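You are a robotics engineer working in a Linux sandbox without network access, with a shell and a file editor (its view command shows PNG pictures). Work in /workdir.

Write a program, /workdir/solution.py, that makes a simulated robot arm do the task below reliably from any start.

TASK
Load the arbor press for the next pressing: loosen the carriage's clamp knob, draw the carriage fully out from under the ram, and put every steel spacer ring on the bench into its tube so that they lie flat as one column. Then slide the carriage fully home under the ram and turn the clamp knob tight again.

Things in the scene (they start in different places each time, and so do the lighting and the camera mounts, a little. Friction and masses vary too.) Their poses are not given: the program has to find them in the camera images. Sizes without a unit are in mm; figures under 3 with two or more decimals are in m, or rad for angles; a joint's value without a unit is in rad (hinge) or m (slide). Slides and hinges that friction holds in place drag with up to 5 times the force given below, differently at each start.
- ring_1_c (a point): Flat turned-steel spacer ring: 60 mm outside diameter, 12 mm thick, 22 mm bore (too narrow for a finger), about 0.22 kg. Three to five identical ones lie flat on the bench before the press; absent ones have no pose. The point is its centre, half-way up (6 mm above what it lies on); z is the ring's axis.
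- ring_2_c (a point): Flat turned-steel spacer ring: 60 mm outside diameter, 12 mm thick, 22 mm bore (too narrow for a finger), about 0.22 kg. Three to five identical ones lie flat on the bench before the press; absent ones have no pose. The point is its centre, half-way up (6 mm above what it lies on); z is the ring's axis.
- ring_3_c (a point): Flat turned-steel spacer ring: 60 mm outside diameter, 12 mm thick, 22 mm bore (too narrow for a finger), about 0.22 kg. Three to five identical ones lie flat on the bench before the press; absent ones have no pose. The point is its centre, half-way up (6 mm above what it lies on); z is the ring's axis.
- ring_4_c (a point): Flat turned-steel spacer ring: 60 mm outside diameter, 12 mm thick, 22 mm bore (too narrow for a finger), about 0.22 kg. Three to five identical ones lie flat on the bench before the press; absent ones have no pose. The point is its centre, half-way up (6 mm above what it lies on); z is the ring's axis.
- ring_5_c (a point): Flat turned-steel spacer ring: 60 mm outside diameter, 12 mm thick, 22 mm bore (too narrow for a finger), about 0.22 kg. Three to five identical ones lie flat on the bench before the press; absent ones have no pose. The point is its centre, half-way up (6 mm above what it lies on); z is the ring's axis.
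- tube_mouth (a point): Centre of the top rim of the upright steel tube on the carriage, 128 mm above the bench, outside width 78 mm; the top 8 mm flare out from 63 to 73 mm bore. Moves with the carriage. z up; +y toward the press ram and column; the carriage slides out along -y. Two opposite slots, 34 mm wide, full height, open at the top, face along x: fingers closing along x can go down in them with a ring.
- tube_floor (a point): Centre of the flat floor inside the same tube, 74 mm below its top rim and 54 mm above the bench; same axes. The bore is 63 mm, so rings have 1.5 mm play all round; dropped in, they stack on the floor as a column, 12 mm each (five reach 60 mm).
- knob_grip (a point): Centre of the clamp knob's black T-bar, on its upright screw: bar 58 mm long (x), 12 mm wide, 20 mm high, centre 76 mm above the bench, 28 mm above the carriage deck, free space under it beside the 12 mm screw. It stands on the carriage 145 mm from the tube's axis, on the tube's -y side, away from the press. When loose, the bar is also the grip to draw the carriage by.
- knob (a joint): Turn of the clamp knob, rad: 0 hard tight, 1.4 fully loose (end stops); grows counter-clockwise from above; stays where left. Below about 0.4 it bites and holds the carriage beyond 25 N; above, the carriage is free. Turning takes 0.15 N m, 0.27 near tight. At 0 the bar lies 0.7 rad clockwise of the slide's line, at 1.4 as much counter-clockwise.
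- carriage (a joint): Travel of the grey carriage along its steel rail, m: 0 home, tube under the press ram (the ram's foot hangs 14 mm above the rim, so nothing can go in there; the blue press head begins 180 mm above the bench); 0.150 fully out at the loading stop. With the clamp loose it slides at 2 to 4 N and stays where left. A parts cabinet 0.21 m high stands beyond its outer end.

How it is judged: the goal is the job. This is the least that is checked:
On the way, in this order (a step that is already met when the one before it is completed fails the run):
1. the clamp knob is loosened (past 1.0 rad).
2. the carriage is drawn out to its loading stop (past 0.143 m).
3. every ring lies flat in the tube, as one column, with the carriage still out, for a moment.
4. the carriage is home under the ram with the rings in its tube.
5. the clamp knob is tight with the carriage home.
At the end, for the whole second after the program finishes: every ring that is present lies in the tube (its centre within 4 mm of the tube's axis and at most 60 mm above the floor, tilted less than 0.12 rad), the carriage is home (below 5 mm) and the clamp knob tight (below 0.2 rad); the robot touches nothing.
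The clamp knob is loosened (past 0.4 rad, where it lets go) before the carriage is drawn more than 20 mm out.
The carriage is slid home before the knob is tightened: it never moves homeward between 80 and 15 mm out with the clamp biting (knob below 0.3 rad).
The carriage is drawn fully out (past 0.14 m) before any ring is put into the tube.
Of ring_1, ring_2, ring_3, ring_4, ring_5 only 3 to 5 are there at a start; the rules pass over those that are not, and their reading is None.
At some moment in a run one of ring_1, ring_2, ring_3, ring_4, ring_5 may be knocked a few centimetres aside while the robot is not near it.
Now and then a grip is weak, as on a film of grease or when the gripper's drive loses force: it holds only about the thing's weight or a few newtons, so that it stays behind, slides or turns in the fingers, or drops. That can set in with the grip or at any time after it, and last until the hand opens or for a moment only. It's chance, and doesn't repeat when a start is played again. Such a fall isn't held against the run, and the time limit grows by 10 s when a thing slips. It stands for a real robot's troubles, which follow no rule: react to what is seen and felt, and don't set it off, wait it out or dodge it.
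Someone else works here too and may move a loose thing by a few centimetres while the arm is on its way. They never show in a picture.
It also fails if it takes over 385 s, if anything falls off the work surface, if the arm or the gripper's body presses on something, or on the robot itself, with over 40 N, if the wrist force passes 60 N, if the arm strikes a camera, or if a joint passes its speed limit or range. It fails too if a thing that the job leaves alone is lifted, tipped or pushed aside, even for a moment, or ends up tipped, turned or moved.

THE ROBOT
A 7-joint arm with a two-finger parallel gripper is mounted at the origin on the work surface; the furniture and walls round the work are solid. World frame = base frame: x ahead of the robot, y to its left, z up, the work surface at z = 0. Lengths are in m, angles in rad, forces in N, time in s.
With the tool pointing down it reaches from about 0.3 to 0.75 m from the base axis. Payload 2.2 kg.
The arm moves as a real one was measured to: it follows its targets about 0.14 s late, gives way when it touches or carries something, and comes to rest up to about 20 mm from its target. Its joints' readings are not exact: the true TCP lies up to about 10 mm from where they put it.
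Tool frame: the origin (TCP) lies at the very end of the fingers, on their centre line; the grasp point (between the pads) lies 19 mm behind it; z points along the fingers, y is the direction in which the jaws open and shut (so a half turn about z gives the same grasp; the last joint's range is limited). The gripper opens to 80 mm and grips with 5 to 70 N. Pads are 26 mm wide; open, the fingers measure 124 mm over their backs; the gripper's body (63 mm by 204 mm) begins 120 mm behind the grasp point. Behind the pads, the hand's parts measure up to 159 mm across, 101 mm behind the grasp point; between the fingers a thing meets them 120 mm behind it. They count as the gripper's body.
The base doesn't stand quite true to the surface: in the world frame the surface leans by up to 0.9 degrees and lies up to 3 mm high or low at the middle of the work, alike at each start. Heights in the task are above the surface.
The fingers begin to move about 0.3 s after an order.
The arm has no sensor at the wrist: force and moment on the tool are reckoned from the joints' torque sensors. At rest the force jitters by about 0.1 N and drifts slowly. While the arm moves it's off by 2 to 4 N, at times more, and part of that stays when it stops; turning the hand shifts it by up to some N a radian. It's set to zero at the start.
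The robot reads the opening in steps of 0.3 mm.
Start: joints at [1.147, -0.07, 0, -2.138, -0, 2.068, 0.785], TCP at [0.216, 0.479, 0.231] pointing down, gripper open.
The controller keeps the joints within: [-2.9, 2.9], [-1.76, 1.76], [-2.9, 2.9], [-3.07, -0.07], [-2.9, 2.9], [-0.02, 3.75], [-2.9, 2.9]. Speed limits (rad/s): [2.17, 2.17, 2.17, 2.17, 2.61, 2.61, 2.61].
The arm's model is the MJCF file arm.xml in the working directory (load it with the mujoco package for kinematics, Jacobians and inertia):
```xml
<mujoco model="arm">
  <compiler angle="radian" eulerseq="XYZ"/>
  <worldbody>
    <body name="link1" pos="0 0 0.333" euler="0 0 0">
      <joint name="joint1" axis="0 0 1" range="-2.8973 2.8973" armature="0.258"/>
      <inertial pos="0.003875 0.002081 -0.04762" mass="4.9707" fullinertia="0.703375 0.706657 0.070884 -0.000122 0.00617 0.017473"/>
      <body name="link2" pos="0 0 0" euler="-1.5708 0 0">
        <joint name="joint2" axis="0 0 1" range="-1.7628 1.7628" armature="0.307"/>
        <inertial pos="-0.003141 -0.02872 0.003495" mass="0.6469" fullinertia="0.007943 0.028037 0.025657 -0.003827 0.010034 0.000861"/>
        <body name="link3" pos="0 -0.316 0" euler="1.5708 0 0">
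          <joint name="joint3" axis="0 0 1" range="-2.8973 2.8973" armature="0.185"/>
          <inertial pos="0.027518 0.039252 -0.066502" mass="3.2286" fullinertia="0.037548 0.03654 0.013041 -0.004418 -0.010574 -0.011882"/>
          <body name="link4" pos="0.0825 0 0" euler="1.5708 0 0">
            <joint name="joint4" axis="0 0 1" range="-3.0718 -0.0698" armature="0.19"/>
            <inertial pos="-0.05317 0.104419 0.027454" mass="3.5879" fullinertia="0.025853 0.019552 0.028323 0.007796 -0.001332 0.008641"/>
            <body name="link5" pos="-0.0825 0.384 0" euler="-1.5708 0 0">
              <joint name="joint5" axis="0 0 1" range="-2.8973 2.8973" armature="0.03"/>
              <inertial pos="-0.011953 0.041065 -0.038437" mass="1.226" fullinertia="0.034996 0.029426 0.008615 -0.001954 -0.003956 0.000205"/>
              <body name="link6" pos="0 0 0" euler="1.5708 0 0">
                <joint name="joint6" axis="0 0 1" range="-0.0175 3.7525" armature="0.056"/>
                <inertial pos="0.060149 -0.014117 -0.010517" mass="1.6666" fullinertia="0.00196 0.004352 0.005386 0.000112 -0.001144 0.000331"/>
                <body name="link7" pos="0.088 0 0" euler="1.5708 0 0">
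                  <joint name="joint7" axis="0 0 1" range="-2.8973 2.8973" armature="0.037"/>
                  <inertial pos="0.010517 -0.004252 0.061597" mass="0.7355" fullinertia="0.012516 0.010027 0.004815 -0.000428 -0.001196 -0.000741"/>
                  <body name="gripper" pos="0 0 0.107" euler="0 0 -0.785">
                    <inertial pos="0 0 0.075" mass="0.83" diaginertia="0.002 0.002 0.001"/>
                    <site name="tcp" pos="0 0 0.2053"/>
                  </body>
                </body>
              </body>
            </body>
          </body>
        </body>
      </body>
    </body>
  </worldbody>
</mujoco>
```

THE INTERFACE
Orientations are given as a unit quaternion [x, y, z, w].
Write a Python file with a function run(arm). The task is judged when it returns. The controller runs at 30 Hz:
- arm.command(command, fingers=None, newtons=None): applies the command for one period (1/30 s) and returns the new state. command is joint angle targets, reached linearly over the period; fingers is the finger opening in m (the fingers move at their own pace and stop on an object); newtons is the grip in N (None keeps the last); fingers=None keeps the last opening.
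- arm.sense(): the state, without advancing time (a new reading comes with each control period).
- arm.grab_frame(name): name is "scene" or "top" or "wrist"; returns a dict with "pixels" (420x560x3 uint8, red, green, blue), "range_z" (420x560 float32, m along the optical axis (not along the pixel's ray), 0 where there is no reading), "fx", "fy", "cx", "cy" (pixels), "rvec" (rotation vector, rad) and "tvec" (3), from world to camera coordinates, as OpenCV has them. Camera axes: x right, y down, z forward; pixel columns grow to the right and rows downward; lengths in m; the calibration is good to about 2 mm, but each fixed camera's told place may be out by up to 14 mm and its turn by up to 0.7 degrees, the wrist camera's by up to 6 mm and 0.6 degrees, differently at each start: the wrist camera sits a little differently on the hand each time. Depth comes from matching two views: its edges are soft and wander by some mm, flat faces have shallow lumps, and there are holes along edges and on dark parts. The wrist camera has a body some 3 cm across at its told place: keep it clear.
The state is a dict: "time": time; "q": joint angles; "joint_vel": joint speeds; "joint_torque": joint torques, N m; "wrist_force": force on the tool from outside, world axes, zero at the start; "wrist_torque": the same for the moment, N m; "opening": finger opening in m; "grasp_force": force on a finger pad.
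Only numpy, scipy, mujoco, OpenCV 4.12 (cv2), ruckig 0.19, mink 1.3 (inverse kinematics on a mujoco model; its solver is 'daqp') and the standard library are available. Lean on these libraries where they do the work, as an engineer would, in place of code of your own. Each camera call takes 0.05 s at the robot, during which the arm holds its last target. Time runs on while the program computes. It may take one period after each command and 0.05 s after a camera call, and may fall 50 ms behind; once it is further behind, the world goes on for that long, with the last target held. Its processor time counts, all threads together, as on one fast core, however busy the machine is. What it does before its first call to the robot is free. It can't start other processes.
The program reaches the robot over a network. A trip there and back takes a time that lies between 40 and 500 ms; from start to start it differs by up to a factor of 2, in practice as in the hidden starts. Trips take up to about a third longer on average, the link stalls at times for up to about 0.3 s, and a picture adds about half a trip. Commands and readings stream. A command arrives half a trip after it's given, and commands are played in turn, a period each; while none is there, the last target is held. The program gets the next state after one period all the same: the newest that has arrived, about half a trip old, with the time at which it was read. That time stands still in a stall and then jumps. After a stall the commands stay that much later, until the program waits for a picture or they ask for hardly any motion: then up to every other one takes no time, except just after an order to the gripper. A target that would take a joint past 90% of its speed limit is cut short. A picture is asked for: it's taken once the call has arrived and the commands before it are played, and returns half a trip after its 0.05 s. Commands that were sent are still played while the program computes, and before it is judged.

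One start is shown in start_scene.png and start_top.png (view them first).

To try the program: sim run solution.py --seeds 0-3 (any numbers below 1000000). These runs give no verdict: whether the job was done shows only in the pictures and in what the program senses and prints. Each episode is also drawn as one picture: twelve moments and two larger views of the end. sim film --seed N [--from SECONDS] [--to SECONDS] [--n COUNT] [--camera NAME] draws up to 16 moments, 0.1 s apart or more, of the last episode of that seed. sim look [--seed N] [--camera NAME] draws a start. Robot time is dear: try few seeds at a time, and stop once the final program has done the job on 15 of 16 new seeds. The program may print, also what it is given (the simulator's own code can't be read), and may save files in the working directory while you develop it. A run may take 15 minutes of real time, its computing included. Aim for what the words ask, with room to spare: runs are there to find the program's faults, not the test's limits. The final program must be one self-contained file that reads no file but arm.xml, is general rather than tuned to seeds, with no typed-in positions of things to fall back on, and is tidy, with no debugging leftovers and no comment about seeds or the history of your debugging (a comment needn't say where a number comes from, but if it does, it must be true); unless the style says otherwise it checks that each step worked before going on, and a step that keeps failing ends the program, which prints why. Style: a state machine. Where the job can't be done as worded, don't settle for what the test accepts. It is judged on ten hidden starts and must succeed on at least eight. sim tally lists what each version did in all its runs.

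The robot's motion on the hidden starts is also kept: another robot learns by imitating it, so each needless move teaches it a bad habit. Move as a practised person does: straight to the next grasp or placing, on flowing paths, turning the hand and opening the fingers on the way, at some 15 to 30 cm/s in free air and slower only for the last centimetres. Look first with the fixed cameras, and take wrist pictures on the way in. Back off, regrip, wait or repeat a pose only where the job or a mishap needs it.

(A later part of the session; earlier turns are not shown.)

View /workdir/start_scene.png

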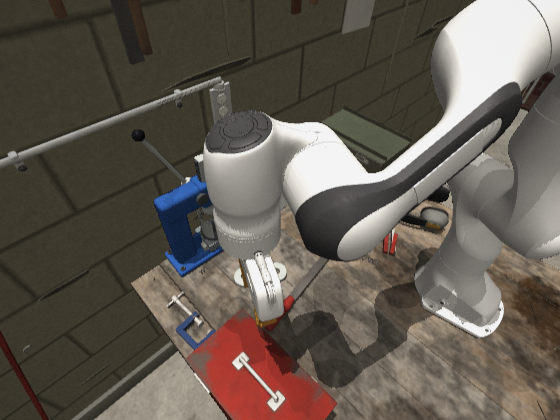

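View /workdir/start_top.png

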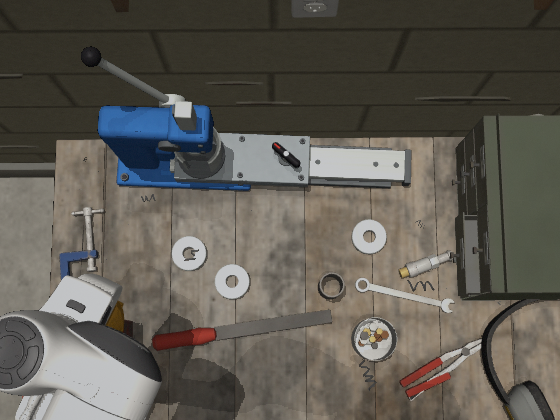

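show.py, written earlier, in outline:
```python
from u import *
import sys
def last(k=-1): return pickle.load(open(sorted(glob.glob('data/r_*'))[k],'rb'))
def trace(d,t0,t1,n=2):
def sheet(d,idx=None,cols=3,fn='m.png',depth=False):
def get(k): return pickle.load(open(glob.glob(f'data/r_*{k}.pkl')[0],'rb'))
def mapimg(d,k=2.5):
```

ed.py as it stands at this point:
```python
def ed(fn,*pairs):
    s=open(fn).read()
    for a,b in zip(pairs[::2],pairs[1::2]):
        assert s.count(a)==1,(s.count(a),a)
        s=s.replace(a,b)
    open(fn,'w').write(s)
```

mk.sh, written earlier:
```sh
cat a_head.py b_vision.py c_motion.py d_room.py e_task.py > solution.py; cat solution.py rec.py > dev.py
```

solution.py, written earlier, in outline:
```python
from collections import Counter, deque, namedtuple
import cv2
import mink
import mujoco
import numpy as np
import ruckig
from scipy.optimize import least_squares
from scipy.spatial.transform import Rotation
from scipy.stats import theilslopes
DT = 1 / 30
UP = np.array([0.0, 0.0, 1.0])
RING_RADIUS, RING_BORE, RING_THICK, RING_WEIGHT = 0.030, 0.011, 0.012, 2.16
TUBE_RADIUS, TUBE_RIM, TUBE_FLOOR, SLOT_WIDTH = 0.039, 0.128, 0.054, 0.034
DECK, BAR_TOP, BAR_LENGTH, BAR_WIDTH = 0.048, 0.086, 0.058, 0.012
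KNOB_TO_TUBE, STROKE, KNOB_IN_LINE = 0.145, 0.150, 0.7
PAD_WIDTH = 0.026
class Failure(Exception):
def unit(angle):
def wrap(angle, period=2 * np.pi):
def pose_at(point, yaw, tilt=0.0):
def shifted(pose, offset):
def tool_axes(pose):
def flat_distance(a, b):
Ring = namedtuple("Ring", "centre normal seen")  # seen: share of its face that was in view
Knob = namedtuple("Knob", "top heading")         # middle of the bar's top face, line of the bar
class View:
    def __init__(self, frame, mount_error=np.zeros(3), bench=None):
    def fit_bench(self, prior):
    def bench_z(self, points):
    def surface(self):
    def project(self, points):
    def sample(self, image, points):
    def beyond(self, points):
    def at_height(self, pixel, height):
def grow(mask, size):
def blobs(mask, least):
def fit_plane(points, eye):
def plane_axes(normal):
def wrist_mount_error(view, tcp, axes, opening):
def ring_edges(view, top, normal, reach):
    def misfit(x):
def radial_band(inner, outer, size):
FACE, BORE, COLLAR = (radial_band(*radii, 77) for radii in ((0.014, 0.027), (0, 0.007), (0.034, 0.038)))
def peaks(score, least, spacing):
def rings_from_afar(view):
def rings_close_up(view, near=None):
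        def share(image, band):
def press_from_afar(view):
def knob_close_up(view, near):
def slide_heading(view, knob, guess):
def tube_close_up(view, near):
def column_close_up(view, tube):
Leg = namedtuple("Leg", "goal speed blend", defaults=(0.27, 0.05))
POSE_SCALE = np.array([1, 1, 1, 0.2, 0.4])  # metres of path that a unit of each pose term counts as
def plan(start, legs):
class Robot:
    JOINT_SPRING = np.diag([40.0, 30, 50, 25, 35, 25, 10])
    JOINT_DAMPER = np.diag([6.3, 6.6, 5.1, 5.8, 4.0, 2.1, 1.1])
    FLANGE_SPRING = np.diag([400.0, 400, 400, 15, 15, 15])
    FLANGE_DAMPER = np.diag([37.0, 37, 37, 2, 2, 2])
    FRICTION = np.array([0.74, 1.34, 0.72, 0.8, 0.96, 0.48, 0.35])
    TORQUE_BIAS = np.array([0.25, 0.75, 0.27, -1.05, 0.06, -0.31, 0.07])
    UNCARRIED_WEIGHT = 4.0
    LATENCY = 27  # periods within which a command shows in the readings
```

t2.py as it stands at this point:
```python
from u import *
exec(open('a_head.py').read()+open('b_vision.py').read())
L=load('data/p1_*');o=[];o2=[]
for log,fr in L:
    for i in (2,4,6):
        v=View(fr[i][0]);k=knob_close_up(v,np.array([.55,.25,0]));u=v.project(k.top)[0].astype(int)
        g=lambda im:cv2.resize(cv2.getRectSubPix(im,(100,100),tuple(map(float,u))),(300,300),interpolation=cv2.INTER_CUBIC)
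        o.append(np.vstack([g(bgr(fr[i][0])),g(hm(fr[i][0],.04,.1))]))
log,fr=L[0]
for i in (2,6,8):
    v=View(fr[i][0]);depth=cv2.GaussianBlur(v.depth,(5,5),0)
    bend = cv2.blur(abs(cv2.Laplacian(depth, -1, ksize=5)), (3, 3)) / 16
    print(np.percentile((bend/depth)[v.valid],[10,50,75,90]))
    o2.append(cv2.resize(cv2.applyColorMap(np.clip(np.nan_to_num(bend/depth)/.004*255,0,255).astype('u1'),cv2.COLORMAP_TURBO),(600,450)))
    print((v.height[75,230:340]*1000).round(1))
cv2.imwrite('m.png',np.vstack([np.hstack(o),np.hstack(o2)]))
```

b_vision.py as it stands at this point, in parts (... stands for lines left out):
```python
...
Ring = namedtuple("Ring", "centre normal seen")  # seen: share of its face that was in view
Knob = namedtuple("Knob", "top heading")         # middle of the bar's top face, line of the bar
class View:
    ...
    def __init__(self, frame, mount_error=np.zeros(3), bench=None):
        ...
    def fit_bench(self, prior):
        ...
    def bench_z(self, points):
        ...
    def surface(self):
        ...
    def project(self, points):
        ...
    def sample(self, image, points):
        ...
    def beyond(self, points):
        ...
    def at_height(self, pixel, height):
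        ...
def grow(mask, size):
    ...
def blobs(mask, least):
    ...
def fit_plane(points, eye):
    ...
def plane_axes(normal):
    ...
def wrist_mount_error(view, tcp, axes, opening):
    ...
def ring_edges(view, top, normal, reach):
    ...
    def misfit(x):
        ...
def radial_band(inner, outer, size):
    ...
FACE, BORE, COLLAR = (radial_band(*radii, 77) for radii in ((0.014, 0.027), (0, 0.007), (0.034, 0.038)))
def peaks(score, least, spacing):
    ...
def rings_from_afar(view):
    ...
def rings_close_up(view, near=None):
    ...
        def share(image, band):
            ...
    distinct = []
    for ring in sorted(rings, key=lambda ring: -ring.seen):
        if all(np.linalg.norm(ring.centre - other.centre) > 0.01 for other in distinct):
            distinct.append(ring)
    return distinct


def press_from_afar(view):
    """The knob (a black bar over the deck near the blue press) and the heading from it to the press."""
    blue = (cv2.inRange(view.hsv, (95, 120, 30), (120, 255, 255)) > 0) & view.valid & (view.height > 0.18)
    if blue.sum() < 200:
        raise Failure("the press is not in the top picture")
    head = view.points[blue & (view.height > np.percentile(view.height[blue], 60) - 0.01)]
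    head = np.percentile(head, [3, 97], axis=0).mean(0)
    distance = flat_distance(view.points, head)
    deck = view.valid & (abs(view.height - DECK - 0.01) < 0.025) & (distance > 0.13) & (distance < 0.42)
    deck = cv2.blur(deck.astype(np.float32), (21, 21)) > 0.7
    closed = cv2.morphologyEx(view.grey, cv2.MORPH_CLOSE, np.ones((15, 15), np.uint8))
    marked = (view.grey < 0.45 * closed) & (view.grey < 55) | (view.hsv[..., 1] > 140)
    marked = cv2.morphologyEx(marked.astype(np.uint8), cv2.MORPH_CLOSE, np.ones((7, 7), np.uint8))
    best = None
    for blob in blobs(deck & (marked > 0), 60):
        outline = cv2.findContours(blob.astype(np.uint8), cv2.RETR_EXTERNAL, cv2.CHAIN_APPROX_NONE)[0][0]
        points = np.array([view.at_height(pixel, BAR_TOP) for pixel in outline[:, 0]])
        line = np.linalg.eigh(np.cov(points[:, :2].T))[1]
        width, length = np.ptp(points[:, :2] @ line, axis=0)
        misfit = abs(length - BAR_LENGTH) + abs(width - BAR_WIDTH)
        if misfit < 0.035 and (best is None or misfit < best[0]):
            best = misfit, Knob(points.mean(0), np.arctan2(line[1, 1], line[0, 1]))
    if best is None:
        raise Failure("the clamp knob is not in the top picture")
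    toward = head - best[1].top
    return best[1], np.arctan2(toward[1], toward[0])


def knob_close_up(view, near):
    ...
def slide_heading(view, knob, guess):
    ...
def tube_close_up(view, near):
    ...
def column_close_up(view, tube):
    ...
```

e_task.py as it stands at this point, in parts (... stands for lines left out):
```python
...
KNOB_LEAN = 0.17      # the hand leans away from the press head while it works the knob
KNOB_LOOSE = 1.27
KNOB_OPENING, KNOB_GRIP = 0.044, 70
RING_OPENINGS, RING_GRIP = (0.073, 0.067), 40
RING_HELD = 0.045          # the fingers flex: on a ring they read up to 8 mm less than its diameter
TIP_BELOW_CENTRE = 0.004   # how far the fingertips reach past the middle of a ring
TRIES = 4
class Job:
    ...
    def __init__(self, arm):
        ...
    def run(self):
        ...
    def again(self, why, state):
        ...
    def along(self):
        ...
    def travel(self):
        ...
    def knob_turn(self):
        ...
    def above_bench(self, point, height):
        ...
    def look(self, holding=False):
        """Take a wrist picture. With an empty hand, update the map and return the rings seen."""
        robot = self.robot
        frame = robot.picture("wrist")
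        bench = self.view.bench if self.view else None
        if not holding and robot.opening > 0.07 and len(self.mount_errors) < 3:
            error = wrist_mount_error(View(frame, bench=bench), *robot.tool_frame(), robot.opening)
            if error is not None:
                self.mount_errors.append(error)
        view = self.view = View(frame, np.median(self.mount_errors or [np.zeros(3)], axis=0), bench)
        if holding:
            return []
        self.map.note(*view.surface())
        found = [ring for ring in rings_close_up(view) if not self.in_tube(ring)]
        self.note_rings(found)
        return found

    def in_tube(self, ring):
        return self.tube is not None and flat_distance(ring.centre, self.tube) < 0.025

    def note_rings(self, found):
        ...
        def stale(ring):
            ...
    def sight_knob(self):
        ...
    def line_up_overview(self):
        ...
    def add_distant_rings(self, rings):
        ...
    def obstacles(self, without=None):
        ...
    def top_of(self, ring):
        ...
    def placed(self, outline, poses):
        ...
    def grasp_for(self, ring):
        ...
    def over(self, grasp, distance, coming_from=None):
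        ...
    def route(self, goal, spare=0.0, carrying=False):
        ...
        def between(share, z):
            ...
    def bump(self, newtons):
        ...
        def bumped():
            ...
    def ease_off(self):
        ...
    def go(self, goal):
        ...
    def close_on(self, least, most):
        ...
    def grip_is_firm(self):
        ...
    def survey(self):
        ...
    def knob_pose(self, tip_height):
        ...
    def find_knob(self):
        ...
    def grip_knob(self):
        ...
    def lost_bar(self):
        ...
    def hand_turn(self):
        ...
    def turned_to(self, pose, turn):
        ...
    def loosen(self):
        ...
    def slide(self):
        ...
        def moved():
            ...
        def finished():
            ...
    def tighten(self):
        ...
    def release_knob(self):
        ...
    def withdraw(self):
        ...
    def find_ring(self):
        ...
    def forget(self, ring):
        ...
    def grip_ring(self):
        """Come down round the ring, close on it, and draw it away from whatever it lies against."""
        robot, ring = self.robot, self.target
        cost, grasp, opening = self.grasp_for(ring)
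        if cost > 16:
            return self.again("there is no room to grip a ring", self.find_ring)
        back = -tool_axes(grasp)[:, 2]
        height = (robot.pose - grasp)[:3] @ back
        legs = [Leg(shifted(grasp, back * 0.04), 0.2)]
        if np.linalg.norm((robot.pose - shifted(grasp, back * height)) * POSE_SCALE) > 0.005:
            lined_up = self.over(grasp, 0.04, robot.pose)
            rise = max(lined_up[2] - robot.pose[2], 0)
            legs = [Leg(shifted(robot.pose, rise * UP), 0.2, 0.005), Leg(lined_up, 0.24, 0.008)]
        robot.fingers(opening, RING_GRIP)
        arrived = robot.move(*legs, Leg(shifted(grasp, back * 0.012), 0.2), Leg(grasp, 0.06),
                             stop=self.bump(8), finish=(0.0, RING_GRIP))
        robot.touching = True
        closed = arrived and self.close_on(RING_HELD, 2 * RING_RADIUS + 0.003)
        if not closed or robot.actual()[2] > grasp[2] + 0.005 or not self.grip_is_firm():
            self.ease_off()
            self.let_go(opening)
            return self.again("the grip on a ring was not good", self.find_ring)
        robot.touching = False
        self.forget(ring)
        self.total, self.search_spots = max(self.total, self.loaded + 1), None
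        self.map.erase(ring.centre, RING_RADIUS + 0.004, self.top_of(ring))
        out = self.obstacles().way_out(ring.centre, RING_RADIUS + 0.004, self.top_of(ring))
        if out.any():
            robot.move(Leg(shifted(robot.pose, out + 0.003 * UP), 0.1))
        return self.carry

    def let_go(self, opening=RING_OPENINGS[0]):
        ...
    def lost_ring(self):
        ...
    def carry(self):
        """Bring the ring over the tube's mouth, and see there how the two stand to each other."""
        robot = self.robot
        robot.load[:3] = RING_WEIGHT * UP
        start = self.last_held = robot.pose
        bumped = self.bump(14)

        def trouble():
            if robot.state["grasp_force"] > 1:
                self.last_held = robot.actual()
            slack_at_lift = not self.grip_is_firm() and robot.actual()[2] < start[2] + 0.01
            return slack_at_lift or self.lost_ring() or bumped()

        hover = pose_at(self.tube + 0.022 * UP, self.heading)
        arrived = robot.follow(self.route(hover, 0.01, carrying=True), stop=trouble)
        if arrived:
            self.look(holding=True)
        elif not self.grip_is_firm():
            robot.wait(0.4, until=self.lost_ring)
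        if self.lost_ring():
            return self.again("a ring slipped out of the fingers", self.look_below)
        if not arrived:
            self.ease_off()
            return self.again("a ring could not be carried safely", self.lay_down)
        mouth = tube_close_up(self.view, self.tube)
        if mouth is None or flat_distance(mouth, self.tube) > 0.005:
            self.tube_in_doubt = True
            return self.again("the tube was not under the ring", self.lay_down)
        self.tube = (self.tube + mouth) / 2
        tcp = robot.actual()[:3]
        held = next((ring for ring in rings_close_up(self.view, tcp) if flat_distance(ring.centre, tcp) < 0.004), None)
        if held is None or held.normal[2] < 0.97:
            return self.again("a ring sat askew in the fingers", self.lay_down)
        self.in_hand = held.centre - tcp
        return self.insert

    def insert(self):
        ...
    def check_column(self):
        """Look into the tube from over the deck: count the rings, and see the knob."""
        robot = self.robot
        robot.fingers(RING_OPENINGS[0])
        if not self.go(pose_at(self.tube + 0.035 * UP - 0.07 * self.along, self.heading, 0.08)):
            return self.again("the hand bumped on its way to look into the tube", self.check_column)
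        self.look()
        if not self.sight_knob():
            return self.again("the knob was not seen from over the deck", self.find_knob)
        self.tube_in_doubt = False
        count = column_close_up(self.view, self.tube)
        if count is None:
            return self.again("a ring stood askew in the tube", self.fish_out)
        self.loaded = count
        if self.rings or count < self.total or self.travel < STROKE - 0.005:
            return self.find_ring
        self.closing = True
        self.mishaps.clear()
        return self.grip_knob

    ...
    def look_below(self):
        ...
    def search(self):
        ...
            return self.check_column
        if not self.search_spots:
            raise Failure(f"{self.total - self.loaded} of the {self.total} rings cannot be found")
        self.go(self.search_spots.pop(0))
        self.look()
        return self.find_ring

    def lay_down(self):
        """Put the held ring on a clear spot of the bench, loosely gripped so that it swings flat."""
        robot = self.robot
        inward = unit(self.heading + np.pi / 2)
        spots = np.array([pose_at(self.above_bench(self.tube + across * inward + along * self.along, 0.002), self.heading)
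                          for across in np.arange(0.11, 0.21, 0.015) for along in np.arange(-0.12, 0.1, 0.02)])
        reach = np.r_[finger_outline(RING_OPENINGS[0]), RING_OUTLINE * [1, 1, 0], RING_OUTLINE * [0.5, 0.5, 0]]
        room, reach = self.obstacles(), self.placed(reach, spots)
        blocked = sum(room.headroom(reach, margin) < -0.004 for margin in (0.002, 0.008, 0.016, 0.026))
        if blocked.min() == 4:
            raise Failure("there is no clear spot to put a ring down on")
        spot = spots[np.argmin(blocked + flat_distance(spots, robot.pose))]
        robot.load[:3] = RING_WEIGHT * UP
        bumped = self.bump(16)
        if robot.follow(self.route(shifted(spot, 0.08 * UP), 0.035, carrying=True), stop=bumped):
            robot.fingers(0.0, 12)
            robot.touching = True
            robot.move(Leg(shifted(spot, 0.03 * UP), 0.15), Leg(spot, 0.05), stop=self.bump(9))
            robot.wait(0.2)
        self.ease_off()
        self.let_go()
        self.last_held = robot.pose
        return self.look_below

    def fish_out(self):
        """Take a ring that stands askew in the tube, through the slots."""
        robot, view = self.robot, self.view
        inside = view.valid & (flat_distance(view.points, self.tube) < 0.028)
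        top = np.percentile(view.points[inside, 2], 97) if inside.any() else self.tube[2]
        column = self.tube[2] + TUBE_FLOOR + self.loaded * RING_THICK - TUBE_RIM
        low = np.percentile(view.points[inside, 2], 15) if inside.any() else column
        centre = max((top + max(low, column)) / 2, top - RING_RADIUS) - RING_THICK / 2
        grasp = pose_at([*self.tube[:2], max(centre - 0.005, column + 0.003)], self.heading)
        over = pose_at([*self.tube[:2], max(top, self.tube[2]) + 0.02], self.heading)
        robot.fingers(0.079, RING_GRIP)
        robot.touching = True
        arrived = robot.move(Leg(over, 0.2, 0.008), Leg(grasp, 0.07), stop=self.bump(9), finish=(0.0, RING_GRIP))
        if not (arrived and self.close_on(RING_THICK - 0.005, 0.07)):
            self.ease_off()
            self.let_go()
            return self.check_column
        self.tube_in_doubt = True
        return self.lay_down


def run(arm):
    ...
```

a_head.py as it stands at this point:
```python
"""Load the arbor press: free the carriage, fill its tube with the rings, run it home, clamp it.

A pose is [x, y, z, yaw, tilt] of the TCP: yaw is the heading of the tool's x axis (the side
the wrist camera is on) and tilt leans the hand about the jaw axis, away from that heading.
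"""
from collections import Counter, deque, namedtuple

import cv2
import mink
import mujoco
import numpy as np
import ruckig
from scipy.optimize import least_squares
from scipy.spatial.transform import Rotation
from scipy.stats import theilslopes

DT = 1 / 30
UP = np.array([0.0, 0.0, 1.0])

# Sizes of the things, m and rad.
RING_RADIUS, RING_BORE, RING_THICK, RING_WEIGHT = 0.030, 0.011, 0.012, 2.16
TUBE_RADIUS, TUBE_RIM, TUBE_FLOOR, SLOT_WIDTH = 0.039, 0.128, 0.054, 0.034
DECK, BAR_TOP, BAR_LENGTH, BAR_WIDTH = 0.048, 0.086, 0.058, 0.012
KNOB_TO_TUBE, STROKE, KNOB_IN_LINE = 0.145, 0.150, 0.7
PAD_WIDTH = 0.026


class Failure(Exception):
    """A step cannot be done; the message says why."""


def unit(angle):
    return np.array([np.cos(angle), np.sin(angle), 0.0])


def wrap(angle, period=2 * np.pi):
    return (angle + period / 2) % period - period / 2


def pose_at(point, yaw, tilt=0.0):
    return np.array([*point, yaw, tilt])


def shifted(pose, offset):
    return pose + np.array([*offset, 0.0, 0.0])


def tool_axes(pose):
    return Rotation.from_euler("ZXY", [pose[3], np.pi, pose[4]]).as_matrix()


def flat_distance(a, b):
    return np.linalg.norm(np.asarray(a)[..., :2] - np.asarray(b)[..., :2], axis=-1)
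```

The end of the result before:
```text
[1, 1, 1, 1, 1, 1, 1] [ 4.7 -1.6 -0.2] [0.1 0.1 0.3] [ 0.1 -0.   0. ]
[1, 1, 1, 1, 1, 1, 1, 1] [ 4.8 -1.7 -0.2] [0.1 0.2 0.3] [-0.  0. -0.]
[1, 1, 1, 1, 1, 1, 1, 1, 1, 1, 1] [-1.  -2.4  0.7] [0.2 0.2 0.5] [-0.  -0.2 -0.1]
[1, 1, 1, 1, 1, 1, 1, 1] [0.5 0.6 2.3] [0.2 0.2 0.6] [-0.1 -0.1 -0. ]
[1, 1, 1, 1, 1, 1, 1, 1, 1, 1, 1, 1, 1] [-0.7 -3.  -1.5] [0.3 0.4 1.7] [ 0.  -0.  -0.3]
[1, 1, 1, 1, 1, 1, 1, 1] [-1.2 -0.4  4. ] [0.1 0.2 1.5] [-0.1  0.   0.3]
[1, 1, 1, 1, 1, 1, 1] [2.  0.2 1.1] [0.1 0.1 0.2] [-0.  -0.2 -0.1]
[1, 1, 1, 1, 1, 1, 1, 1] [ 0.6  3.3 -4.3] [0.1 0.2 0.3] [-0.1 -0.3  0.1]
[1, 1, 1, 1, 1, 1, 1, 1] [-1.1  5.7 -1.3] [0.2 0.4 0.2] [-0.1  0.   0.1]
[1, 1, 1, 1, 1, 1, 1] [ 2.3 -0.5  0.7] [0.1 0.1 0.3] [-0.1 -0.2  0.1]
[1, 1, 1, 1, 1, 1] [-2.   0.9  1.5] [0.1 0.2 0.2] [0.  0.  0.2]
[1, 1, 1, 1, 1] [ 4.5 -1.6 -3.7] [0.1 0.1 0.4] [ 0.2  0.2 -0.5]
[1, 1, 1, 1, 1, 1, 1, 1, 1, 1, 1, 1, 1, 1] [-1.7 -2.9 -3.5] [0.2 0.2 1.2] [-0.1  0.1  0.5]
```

```bash
cd /workdir; cat > inj.sh <<'E'
cat solution.py rec.py hook.py > inj_$2.py; echo "SPEC=$1" >> inj_$2.py; sim run inj_$2.py --seeds $2 | grep -v '^ *\[\|DBG'
E
sh inj.sh "[('loosen',0),('slide',15),('carry',.17),('carry',.13),('insert',.02),('slide',15),('tighten',0)]" 10
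sh inj.sh "[('carry',.15),('carry',.11),('carry',.08),('carry',.005)]" 11
```

```text
seed 10: ran (78.13 s, 2.16 s of it while the program computed)
  peaks (forces smoothed over 0.04 s; joint_speed as a share of its limit): {'wrist_N': 22.93, 'joint_speed': 0.55}; upsets: ['ring_2 knocked at 16.8 s']
  printed:
    INJECT loosen 0 at 5.9
    6.8 s: the knob did not turn loose
    8.2 s: carriage at 0.3 mm, knob at 0.83 rad
    8.2 s: the carriage was not left fully out
    INJECT slide 15 at 10.7
    11.7 s: the carriage was not felt at its stop
    13.2 s: carriage at 138.9 mm, knob at 1.24 rad
    13.2 s: the carriage was not left fully out
    17.9 s: carriage at 150.9 mm, knob at 1.26 rad
    INJECT carry 0.17 at 22.4
    23.6 s: a ring slipped out of the fingers
    INJECT carry 0.13 at 29.5
    31.1 s: a ring slipped out of the fingers
    INJECT insert 0.02 at 38.7
    41.0 s: a ring slipped out of the fingers
    50.7 s: ring 2 placed
    59.5 s: ring 3 placed
    INJECT slide 15 at 64.1
    65.0 s: the carriage was not felt at its stop
    66.4 s: carriage at 14.1 mm, knob at 1.25 rad
    66.4 s: the carriage was not left home and clamped
    INJECT tighten 0 at 68.8
    69.7 s: the knob did not turn tight
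    71.1 s: carriage at 0.6 mm, knob at 0.57 rad
    71.1 s: the carriage was not left home and clamped
    75.3 s: carriage at 0.9 mm, knob at 0.01 rad
    done: 3 rings in the tube, carriage home, knob tight
    survey@0.0 find_knob@1.0 grip_knob@3.8 loosen@5.9 release_knob@6.8 grip_knob@8.2 loosen@9.4 slide@10.2 release_knob@11.7 grip_knob@13.2 slide@15.3 release_knob@16.6 find_ring@17.9 grip_ring@20.0 carry@21.6 look_below@23.6 find_ring@25.2 grip_ring@27.1 carry@28.8 look_below@31.1 find_ring@32.6 grip_ring@34.4 carry@36.0 insert@38.5 check_column@41.0 find_ring@42.8 grip_ring@44.5 carry@46.3 insert@48.7 find_ring@50.7 grip_ring@53.5 carry@55.1 insert@57.6 find_ring@59.5 check_column@59.5 grip_knob@61.2 slide@63.5 release_knob@65.0 grip_knob@66.4 slide@67.6 tighten@68.8 release_knob@69.7 grip_knob@71.1 tighten@72.8 release_knob@73.9 withdraw@75.3
    total 3 mount [[ 4.7152 -2.0284 -4.9419]
    /workdir/data/r_1799220884283171260.pkl
seed 10 drawn, picture: /workdir/pics/film_20_10.png
1 run
seed 11: ran (50.32 s, 2.18 s of it while the program computed)
  peaks (forces smoothed over 0.04 s; joint_speed as a share of its limit): {'wrist_N': 15.86, 'joint_speed': 0.56}; upsets: ['ring_4 knocked at 24.8 s']
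  printed:
    9.7 s: carriage at 150.4 mm, knob at 1.27 rad
    INJECT carry 0.15 at 14.0
    15.1 s: a ring slipped out of the fingers
    INJECT carry 0.11 at 21.4
    22.5 s: a ring slipped out of the fingers
    25.1 s: a ring stood askew in the tube
    INJECT carry 0.08 at 39.2
    40.2 s: a ring slipped out of the fingers
    INJECT carry 0.005 at 47.8
    Traceback (most recent call last):
      File "/workdir/inj_11.py", line 1293, in run
        r.name=st.__name__;r.marks.append((r.name,len(r.log),round(j.robot.state['time'],1)));st=st()
                                                                                                 ~~^^
      File "/workdir/inj_11.py", line 1125, in carry
        return self.again("a ring slipped out of the fingers", self.look_below)
               ~~~~~~~~~~^^^^^^^^^^^^^^^^^^^^^^^^^^^^^^^^^^^^^^^^^^^^^^^^^^^^^^
      File "/workdir/inj_11.py", line 691, in again
        raise Failure(f"{why} ({TRIES} times)")
    program.Failure: a ring slipped out of the fingers (4 times)
    
    survey@0.0 find_knob@0.8 grip_knob@3.3 loosen@5.4 slide@6.8 release_knob@8.6 find_ring@9.7 grip_ring@11.7 carry@13.2 look_below@15.1 find_ring@16.6 grip_ring@18.3 carry@20.4 look_below@22.5 check_column@23.9 fish_out@25.1 lay_down@27.6 look_below@31.9 check_column@33.0 find_ring@34.6 grip_ring@36.5 carry@38.1 look_below@40.2 check_column@40.2 find_ring@41.4 grip_ring@43.9 carry@45.5
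    total 5 mount [[-1.7918 -2.8259 -3.0979]
    /workdir/data/r_1799220939019753751.pkl
seed 11 drawn, picture: /workdir/pics/film_21_11.png
1 run
```

```bash
cd /workdir; python -c "
from show import *
d=get('753751');a=[x for x in d['fr'] if x[4] in('look_below','check_column')]+[d['fr'][-1]]
d=get('171260');a+=[x for x in d['fr'] if x[4] in('look_below','check_column')][:3]
sheet(dict(fr=a),None,3)"
```

View /workdir/m.png

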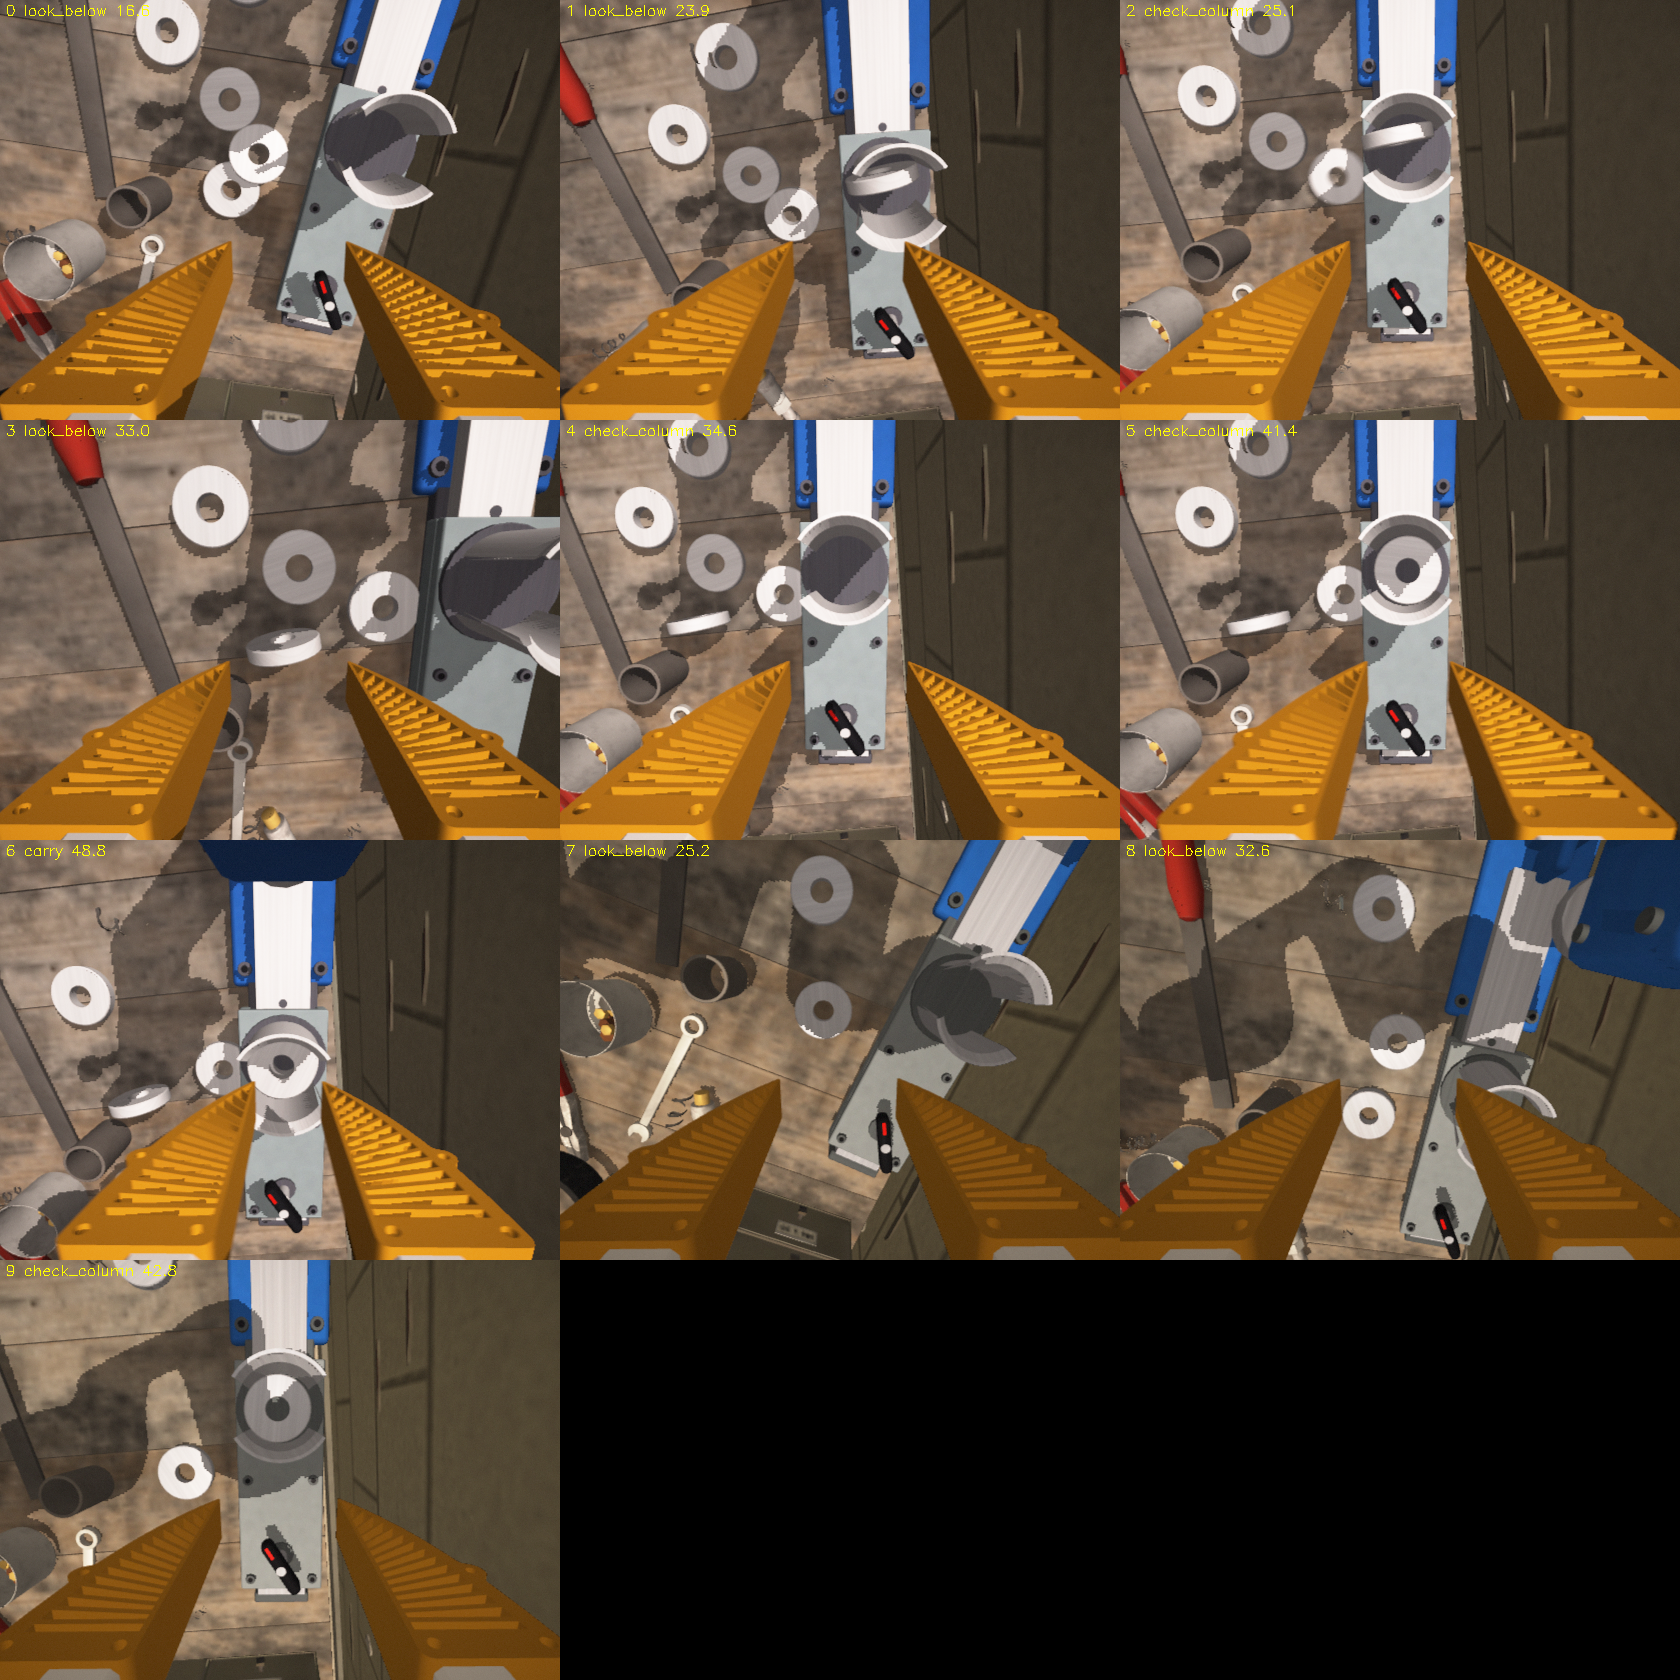

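```bash
cd /workdir; python - <<'E'
from ed import ed
ed('b_vision.py','''def press_from_afar''','''def rings_on_edge(view):
    """Rings standing upright on the bench in a wrist picture: narrow crests that curve down like one."""
    crests = view.valid & (abs(view.height - 2 * RING_RADIUS + 0.002) < 0.006)
    angles = np.radians([-55, -45, -35, -15, 0, 15, 35, 45, 55])[:, None]
    rings = []
    for crest in blobs(crests, 120):
        points = view.points[crest].astype(float)
        across, along = np.c_[np.linalg.eigh(np.cov(points[:, :2].T))[1].T, [0, 0]]
        low, high = np.percentile(points @ np.c_[across, along], [2, 98], axis=0)
        width, length = high - low
        if not (0.006 < width < 0.018 and 0.028 < length < 0.05):
            continue
        centre = (low + high) / 2 @ [across, along]
        centre[2] = view.bench_z(centre) + RING_RADIUS
        rim = centre + RING_RADIUS * (np.sin(angles) * along + np.cos(angles) * UP)
        on_rim = np.mean(abs(view.beyond(rim[None])) < 0.005)
        if on_rim > 0.75:
            rings.append(Ring(centre, across * np.copysign(1, across @ (view.origin - centre)), on_rim))
    return rings


def press_from_afar''')
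ed('e_task.py','''        self.note_rings(found)
        return found
''','''        self.note_rings(found)
        if self.loaded + len(self.rings) < self.total and self.tube is not None:
            standing = [ring for ring in rings_on_edge(view) if not self.in_tube(ring)]
            self.note_rings(standing)
            found += standing
        return found
''',"TRIES = 4","TRIES = 5",
'''            robot.move(Leg(shifted(robot.pose, out + 0.003 * UP), 0.1))
''','''            robot.move(Leg(shifted(robot.pose, out + 0.003 * UP), 0.1))
        if ring.normal @ back < 0.97:
            return self.again("a ring lay too steeply to be gripped square", self.lay_down)
''',
'''        self.loaded = count
''','''        if count > self.loaded:
            self.mishaps.clear()
        self.loaded = count
''',
'''    def lay_down(self):
''','''    def lay_down(self, lean=0.0):
''',
'''        robot.load[:3] = RING_WEIGHT * UP
        bumped = self.bump(16)
        if robot.follow(self.route(shifted(spot, 0.08 * UP)''','''        spot[4] = lean
        robot.load[:3] = RING_WEIGHT * UP
        bumped = self.bump(16)
        if robot.follow(self.route(shifted(spot, 0.08 * UP)''',
'''Leg(shifted(spot, 0.03 * UP), 0.15), Leg(spot, 0.05), stop''','''Leg(shifted(spot, 0.035 * UP), 0.15), Leg(shifted(spot, 0.004 * UP), 0.05), stop''',
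'''        self.tube_in_doubt = True
        return self.lay_down

''','''        self.tube_in_doubt = True
        return partial(self.lay_down, lean=0.45)  # upright as it is, it would stay standing

''')
ed('a_head.py',"namedtuple\n","namedtuple\nfrom functools import partial\n")
ed('rec.py',"r.name=st.__name__","r.name=getattr(st,'func',st).__name__")
E
sh mk.sh; python -c "
from show import *
from solution import *
n=0
for fn in sorted(glob.glob('data/r_*')):
  d=pickle.load(open(fn,'rb'));b=None
  for f,s,nm,i,name,tube,me in d['fr'][1:]:
    if nm!='wrist' or not me:continue
    v=View(f,np.median(me,0),b);b=v.bench;n+=1
    for r in rings_on_edge(v)+[r for r in rings_close_up(v) if r.normal[2]<.99]:print(fn[-10:],name,round(s['time'],1),r)
print(n)"
sh inj.sh "[('carry',.15),('carry',.11),('carry',.1),('carry',.12)]" 11; sh inj.sh "[('carry',.125),('carry',.115),('carry',.105),('carry',.095)]" 12;  sh inj.sh "[('carry',.12),('carry',.11),('carry',.10),('carry',.09)]" 13
```

```text
770359.pkl find_ring 24.6 Ring(centre=array([0.5264, 0.2766, 0.0355]), normal=array([-0.9994,  0.0346,  0.    ]), seen=np.float64(0.7777777777777778))
770359.pkl find_ring 28.4 Ring(centre=array([0.5261, 0.2762, 0.0355]), normal=array([-0.9998,  0.0215,  0.    ]), seen=np.float64(0.7777777777777778))
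770359.pkl find_ring 32.0 Ring(centre=array([0.5261, 0.2772, 0.0355]), normal=array([-0.999 ,  0.0453,  0.    ]), seen=np.float64(0.7777777777777778))
015103.pkl find_ring 28.1 Ring(centre=array([0.5259, 0.2774, 0.0354]), normal=array([-0.9986,  0.053 ,  0.    ]), seen=np.float64(0.7777777777777778))
015103.pkl carry 47.8 Ring(centre=array([0.5708, 0.1316, 0.0338]), normal=array([ 0.6041,  0.7969, -0.    ]), seen=np.float64(0.7777777777777778))
640136.pkl release_knob 10.6 Ring(centre=array([0.5306, 0.077 , 0.0337]), normal=array([-0.9239, -0.3826,  0.    ]), seen=np.float64(0.7777777777777778))
640136.pkl carry 32.2 Ring(centre=array([0.54  , 0.0816, 0.033 ]), normal=array([ 0.8209,  0.5711, -0.    ]), seen=np.float64(0.7777777777777778))
640136.pkl carry 42.8 Ring(centre=array([0.5423, 0.0782, 0.0329]), normal=array([ 0.8218,  0.5698, -0.    ]), seen=np.float64(0.7777777777777778))
068206.pkl carry 21.6 Ring(centre=array([0.5524, 0.0781, 0.0341]), normal=array([ 0.7538,  0.6571, -0.    ]), seen=np.float64(0.7777777777777778))
369714.pkl carry 35.0 Ring(centre=array([0.5369, 0.0827, 0.0332]), normal=array([ 0.8225,  0.5688, -0.    ]), seen=np.float64(0.7777777777777778))
439904.pkl find_ring 12.9 Ring(centre=array([0.5476, 0.3014, 0.0393]), normal=array([-0.115 ,  0.9934, -0.    ]), seen=np.float64(1.0))
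541314.pkl find_ring 13.3 Ring(centre=array([0.538 , 0.2695, 0.0357]), normal=array([-0.5108,  0.8597, -0.    ]), seen=np.float64(0.7777777777777778))
541314.pkl find_ring 46.7 Ring(centre=array([0.5528, 0.2004, 0.0348]), normal=array([-0.0841, -0.9965,  0.    ]), seen=np.float64(1.0))
316627.pkl find_ring 13.1 Ring(centre=array([0.5498, 0.305 , 0.0372]), normal=array([-0.1556,  0.9878, -0.    ]), seen=np.float64(1.0))
491142.pkl find_ring 20.1 Ring(centre=array([0.5142, 0.2554, 0.0371]), normal=array([-0.9198,  0.3924,  0.    ]), seen=np.float64(0.7777777777777778))
491142.pkl find_ring 36.5 Ring(centre=array([0.5449, 0.2716, 0.0374]), normal=array([ 0.0369,  0.9993, -0.    ]), seen=np.float64(1.0))
491142.pkl carry 48.6 Ring(centre=array([0.5417, 0.2347, 0.1551]), normal=array([0.0518, 0.458 , 0.8875]), seen=np.float32(0.9636905))
753751.pkl find_ring 18.3 Ring(centre=array([0.4434, 0.2094, 0.0191]), normal=array([0.1178, 0.2047, 0.9717]), seen=np.float32(0.9982143))
753751.pkl look_below 33.0 Ring(centre=array([0.3898, 0.1989, 0.0353]), normal=array([-0.097 ,  0.9953, -0.    ]), seen=np.float64(1.0))
753751.pkl check_column 34.6 Ring(centre=array([0.3921, 0.1989, 0.0343]), normal=array([-0.0831,  0.9965, -0.    ]), seen=np.float64(1.0))
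753751.pkl find_ring 36.5 Ring(centre=array([0.5454, 0.2725, 0.0374]), normal=array([ 0.0462,  0.9989, -0.    ]), seen=np.float64(0.8888888888888888))
753751.pkl carry 40.2 Ring(centre=array([0.3918, 0.2   , 0.0341]), normal=array([-0.1343,  0.9909, -0.    ]), seen=np.float64(1.0))
753751.pkl carry 40.2 Ring(centre=array([0.5364, 0.0926, 0.0335]), normal=array([ 0.8739,  0.486 , -0.    ]), seen=np.float64(0.7777777777777778))
753751.pkl carry 40.2 Ring(centre=array([0.5425, 0.2391, 0.0858]), normal=array([ 0.2605, -0.6655,  0.6994]), seen=np.float32(0.93154764))
753751.pkl check_column 41.4 Ring(centre=array([0.3926, 0.1987, 0.0343]), normal=array([-0.113 ,  0.9936, -0.    ]), seen=np.float64(1.0))
753751.pkl carry 48.8 Ring(centre=array([0.3915, 0.1999, 0.0341]), normal=array([-0.1185,  0.993 , -0.    ]), seen=np.float64(1.0))
206
seed 11: ran (94.01 s, 3.03 s of it while the program computed)
  peaks (forces smoothed over 0.04 s; joint_speed as a share of its limit): {'wrist_N': 17.38, 'joint_speed': 0.56}; upsets: ['ring_4 knocked at 41.7 s']
  printed:
    9.7 s: carriage at 150.4 mm, knob at 1.27 rad
    INJECT carry 0.15 at 14.0
    15.1 s: a ring slipped out of the fingers
    INJECT carry 0.11 at 20.8
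    22.0 s: a ring slipped out of the fingers
    INJECT carry 0.1 at 29.3
    30.6 s: a ring slipped out of the fingers
    INJECT carry 0.12 at 38.0
    39.2 s: a ring slipped out of the fingers
    47.7 s: ring 1 placed
    55.5 s: ring 2 placed
    63.8 s: ring 3 placed
    73.3 s: ring 4 placed
    83.0 s: ring 5 placed
    91.2 s: carriage at -0.3 mm, knob at 0.00 rad
    done: 5 rings in the tube, carriage home, knob tight
    survey@0.0 find_knob@0.8 grip_knob@3.4 loosen@5.4 slide@6.8 release_knob@8.6 find_ring@9.7 grip_ring@11.7 carry@13.2 look_below@15.1 find_ring@16.6 grip_ring@18.4 carry@19.9 look_below@22.0 check_column@23.3 find_ring@24.7 grip_ring@26.8 carry@28.3 look_below@30.6 check_column@31.9 find_ring@33.4 grip_ring@35.6 carry@37.2 look_below@39.2 find_ring@40.6 grip_ring@42.2 carry@43.7 insert@45.9 find_ring@47.7 grip_ring@50.0 carry@51.5 insert@53.6 find_ring@55.5 grip_ring@57.9 carry@59.8 insert@62.1 find_ring@63.8 grip_ring@66.8 carry@68.2 insert@71.7 find_ring@73.3 grip_ring@75.3 carry@78.7 insert@81.5 find_ring@83.0 check_column@83.0 grip_knob@84.4 slide@86.7 tighten@88.4 release_knob@90.2 withdraw@91.2
    total 5 mount [[-1.7916 -2.815  -3.002 ]
    /workdir/data/r_1799221105897062981.pkl
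seed 11 drawn, picture: /workdir/pics/film_22_11.png
1 run
seed 12: ran (88.35 s, 2.99 s of it while the program computed)
  peaks (forces smoothed over 0.04 s; joint_speed as a share of its limit): {'wrist_N': 22.4, 'joint_speed': 0.56}; upsets: ['ring_3 knocked at 15.7 s']
  printed:
    10.5 s: carriage at 150.5 mm, knob at 1.28 rad
    INJECT carry 0.125 at 15.0
    16.1 s: a ring slipped out of the fingers
    INJECT carry 0.115 at 21.7
    23.1 s: a ring slipped out of the fingers
    28.6 s: a ring slipped out of the fingers
    INJECT carry 0.105 at 32.9
    34.2 s: a ring slipped out of the fingers
    INJECT carry 0.095 at 42.2
    43.6 s: a ring slipped out of the fingers
    51.2 s: a ring slipped out of the fingers
    58.6 s: ring 2 placed
    67.0 s: ring 3 placed
    76.5 s: ring 4 placed
    85.5 s: carriage at 0.6 mm, knob at 0.00 rad
    done: 4 rings in the tube, carriage home, knob tight
    survey@0.0 find_knob@1.0 grip_knob@3.6 loosen@5.6 slide@7.0 release_knob@9.2 find_ring@10.5 grip_ring@12.5 carry@14.1 look_below@16.1 find_ring@17.7 grip_ring@19.4 carry@20.9 look_below@23.1 find_ring@24.6 grip_ring@26.4 carry@28.0 look_below@28.6 grip_ring@30.2 carry@31.9 look_below@34.2 check_column@35.7 find_ring@37.3 grip_ring@39.5 carry@41.2 look_below@43.6 check_column@45.0 find_ring@46.5 grip_ring@48.7 carry@50.6 look_below@51.2 grip_ring@52.7 carry@54.4 insert@56.7 find_ring@58.6 grip_ring@61.1 carry@62.8 insert@65.2 find_ring@67.0 grip_ring@69.9 carry@71.8 insert@74.6 find_ring@76.5 check_column@76.5 grip_knob@78.2 slide@80.5 tighten@82.5 release_knob@84.2 withdraw@85.5
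    total 4 mount [[1.1662 1.6737 4.2881]
    /workdir/data/r_1799221208937969861.pkl
seed 12 drawn, picture: /workdir/pics/film_23_12.png
1 run
seed 13: ran (87.37 s, 2.67 s of it while the program computed)
  peaks (forces smoothed over 0.04 s; joint_speed as a share of its limit): {'wrist_N': 19.59, 'joint_speed': 0.58}; upsets: ['ring_1 was moved 32 mm at 1.8 s', 'ring_1 knocked at 68.7 s']
  printed:
    10.4 s: carriage at 151.2 mm, knob at 1.27 rad
    INJECT carry 0.12 at 15.2
    16.5 s: a ring slipped out of the fingers
    21.5 s: a ring was not where it had been seen
    INJECT carry 0.11 at 26.2
    27.6 s: a ring slipped out of the fingers
    INJECT carry 0.1 at 36.2
    37.6 s: a ring slipped out of the fingers
    INJECT carry 0.09 at 45.2
    46.4 s: a ring slipped out of the fingers
    56.1 s: ring 1 placed
    66.4 s: ring 2 placed
    75.5 s: ring 3 placed
    84.5 s: carriage at 0.5 mm, knob at 0.01 rad
    done: 3 rings in the tube, carriage home, knob tight
    survey@0.0 find_knob@1.0 grip_knob@3.6 loosen@5.6 slide@7.0 release_knob@9.1 find_ring@10.4 grip_ring@12.6 carry@14.1 look_below@16.5 check_column@18.1 find_ring@19.4 find_ring@21.5 grip_ring@23.3 carry@25.0 look_below@27.6 check_column@29.3 find_ring@30.8 grip_ring@32.9 carry@35.0 look_below@37.6 check_column@39.1 find_ring@40.6 grip_ring@43.1 carry@44.8 look_below@46.4 find_ring@48.0 grip_ring@49.7 carry@51.4 insert@54.1 find_ring@56.1 grip_ring@59.3 carry@61.3 insert@64.2 find_ring@66.4 grip_ring@69.3 carry@70.8 insert@73.7 find_ring@75.5 check_column@75.5 grip_knob@77.2 slide@79.5 tighten@81.5 release_knob@83.2 withdraw@84.5
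    total 3 mount [[-2.8694  0.3884  2.9358]
    /workdir/data/r_1799221301735018905.pkl
seed 13 drawn, picture: /workdir/pics/film_24_13.png
1 run
```

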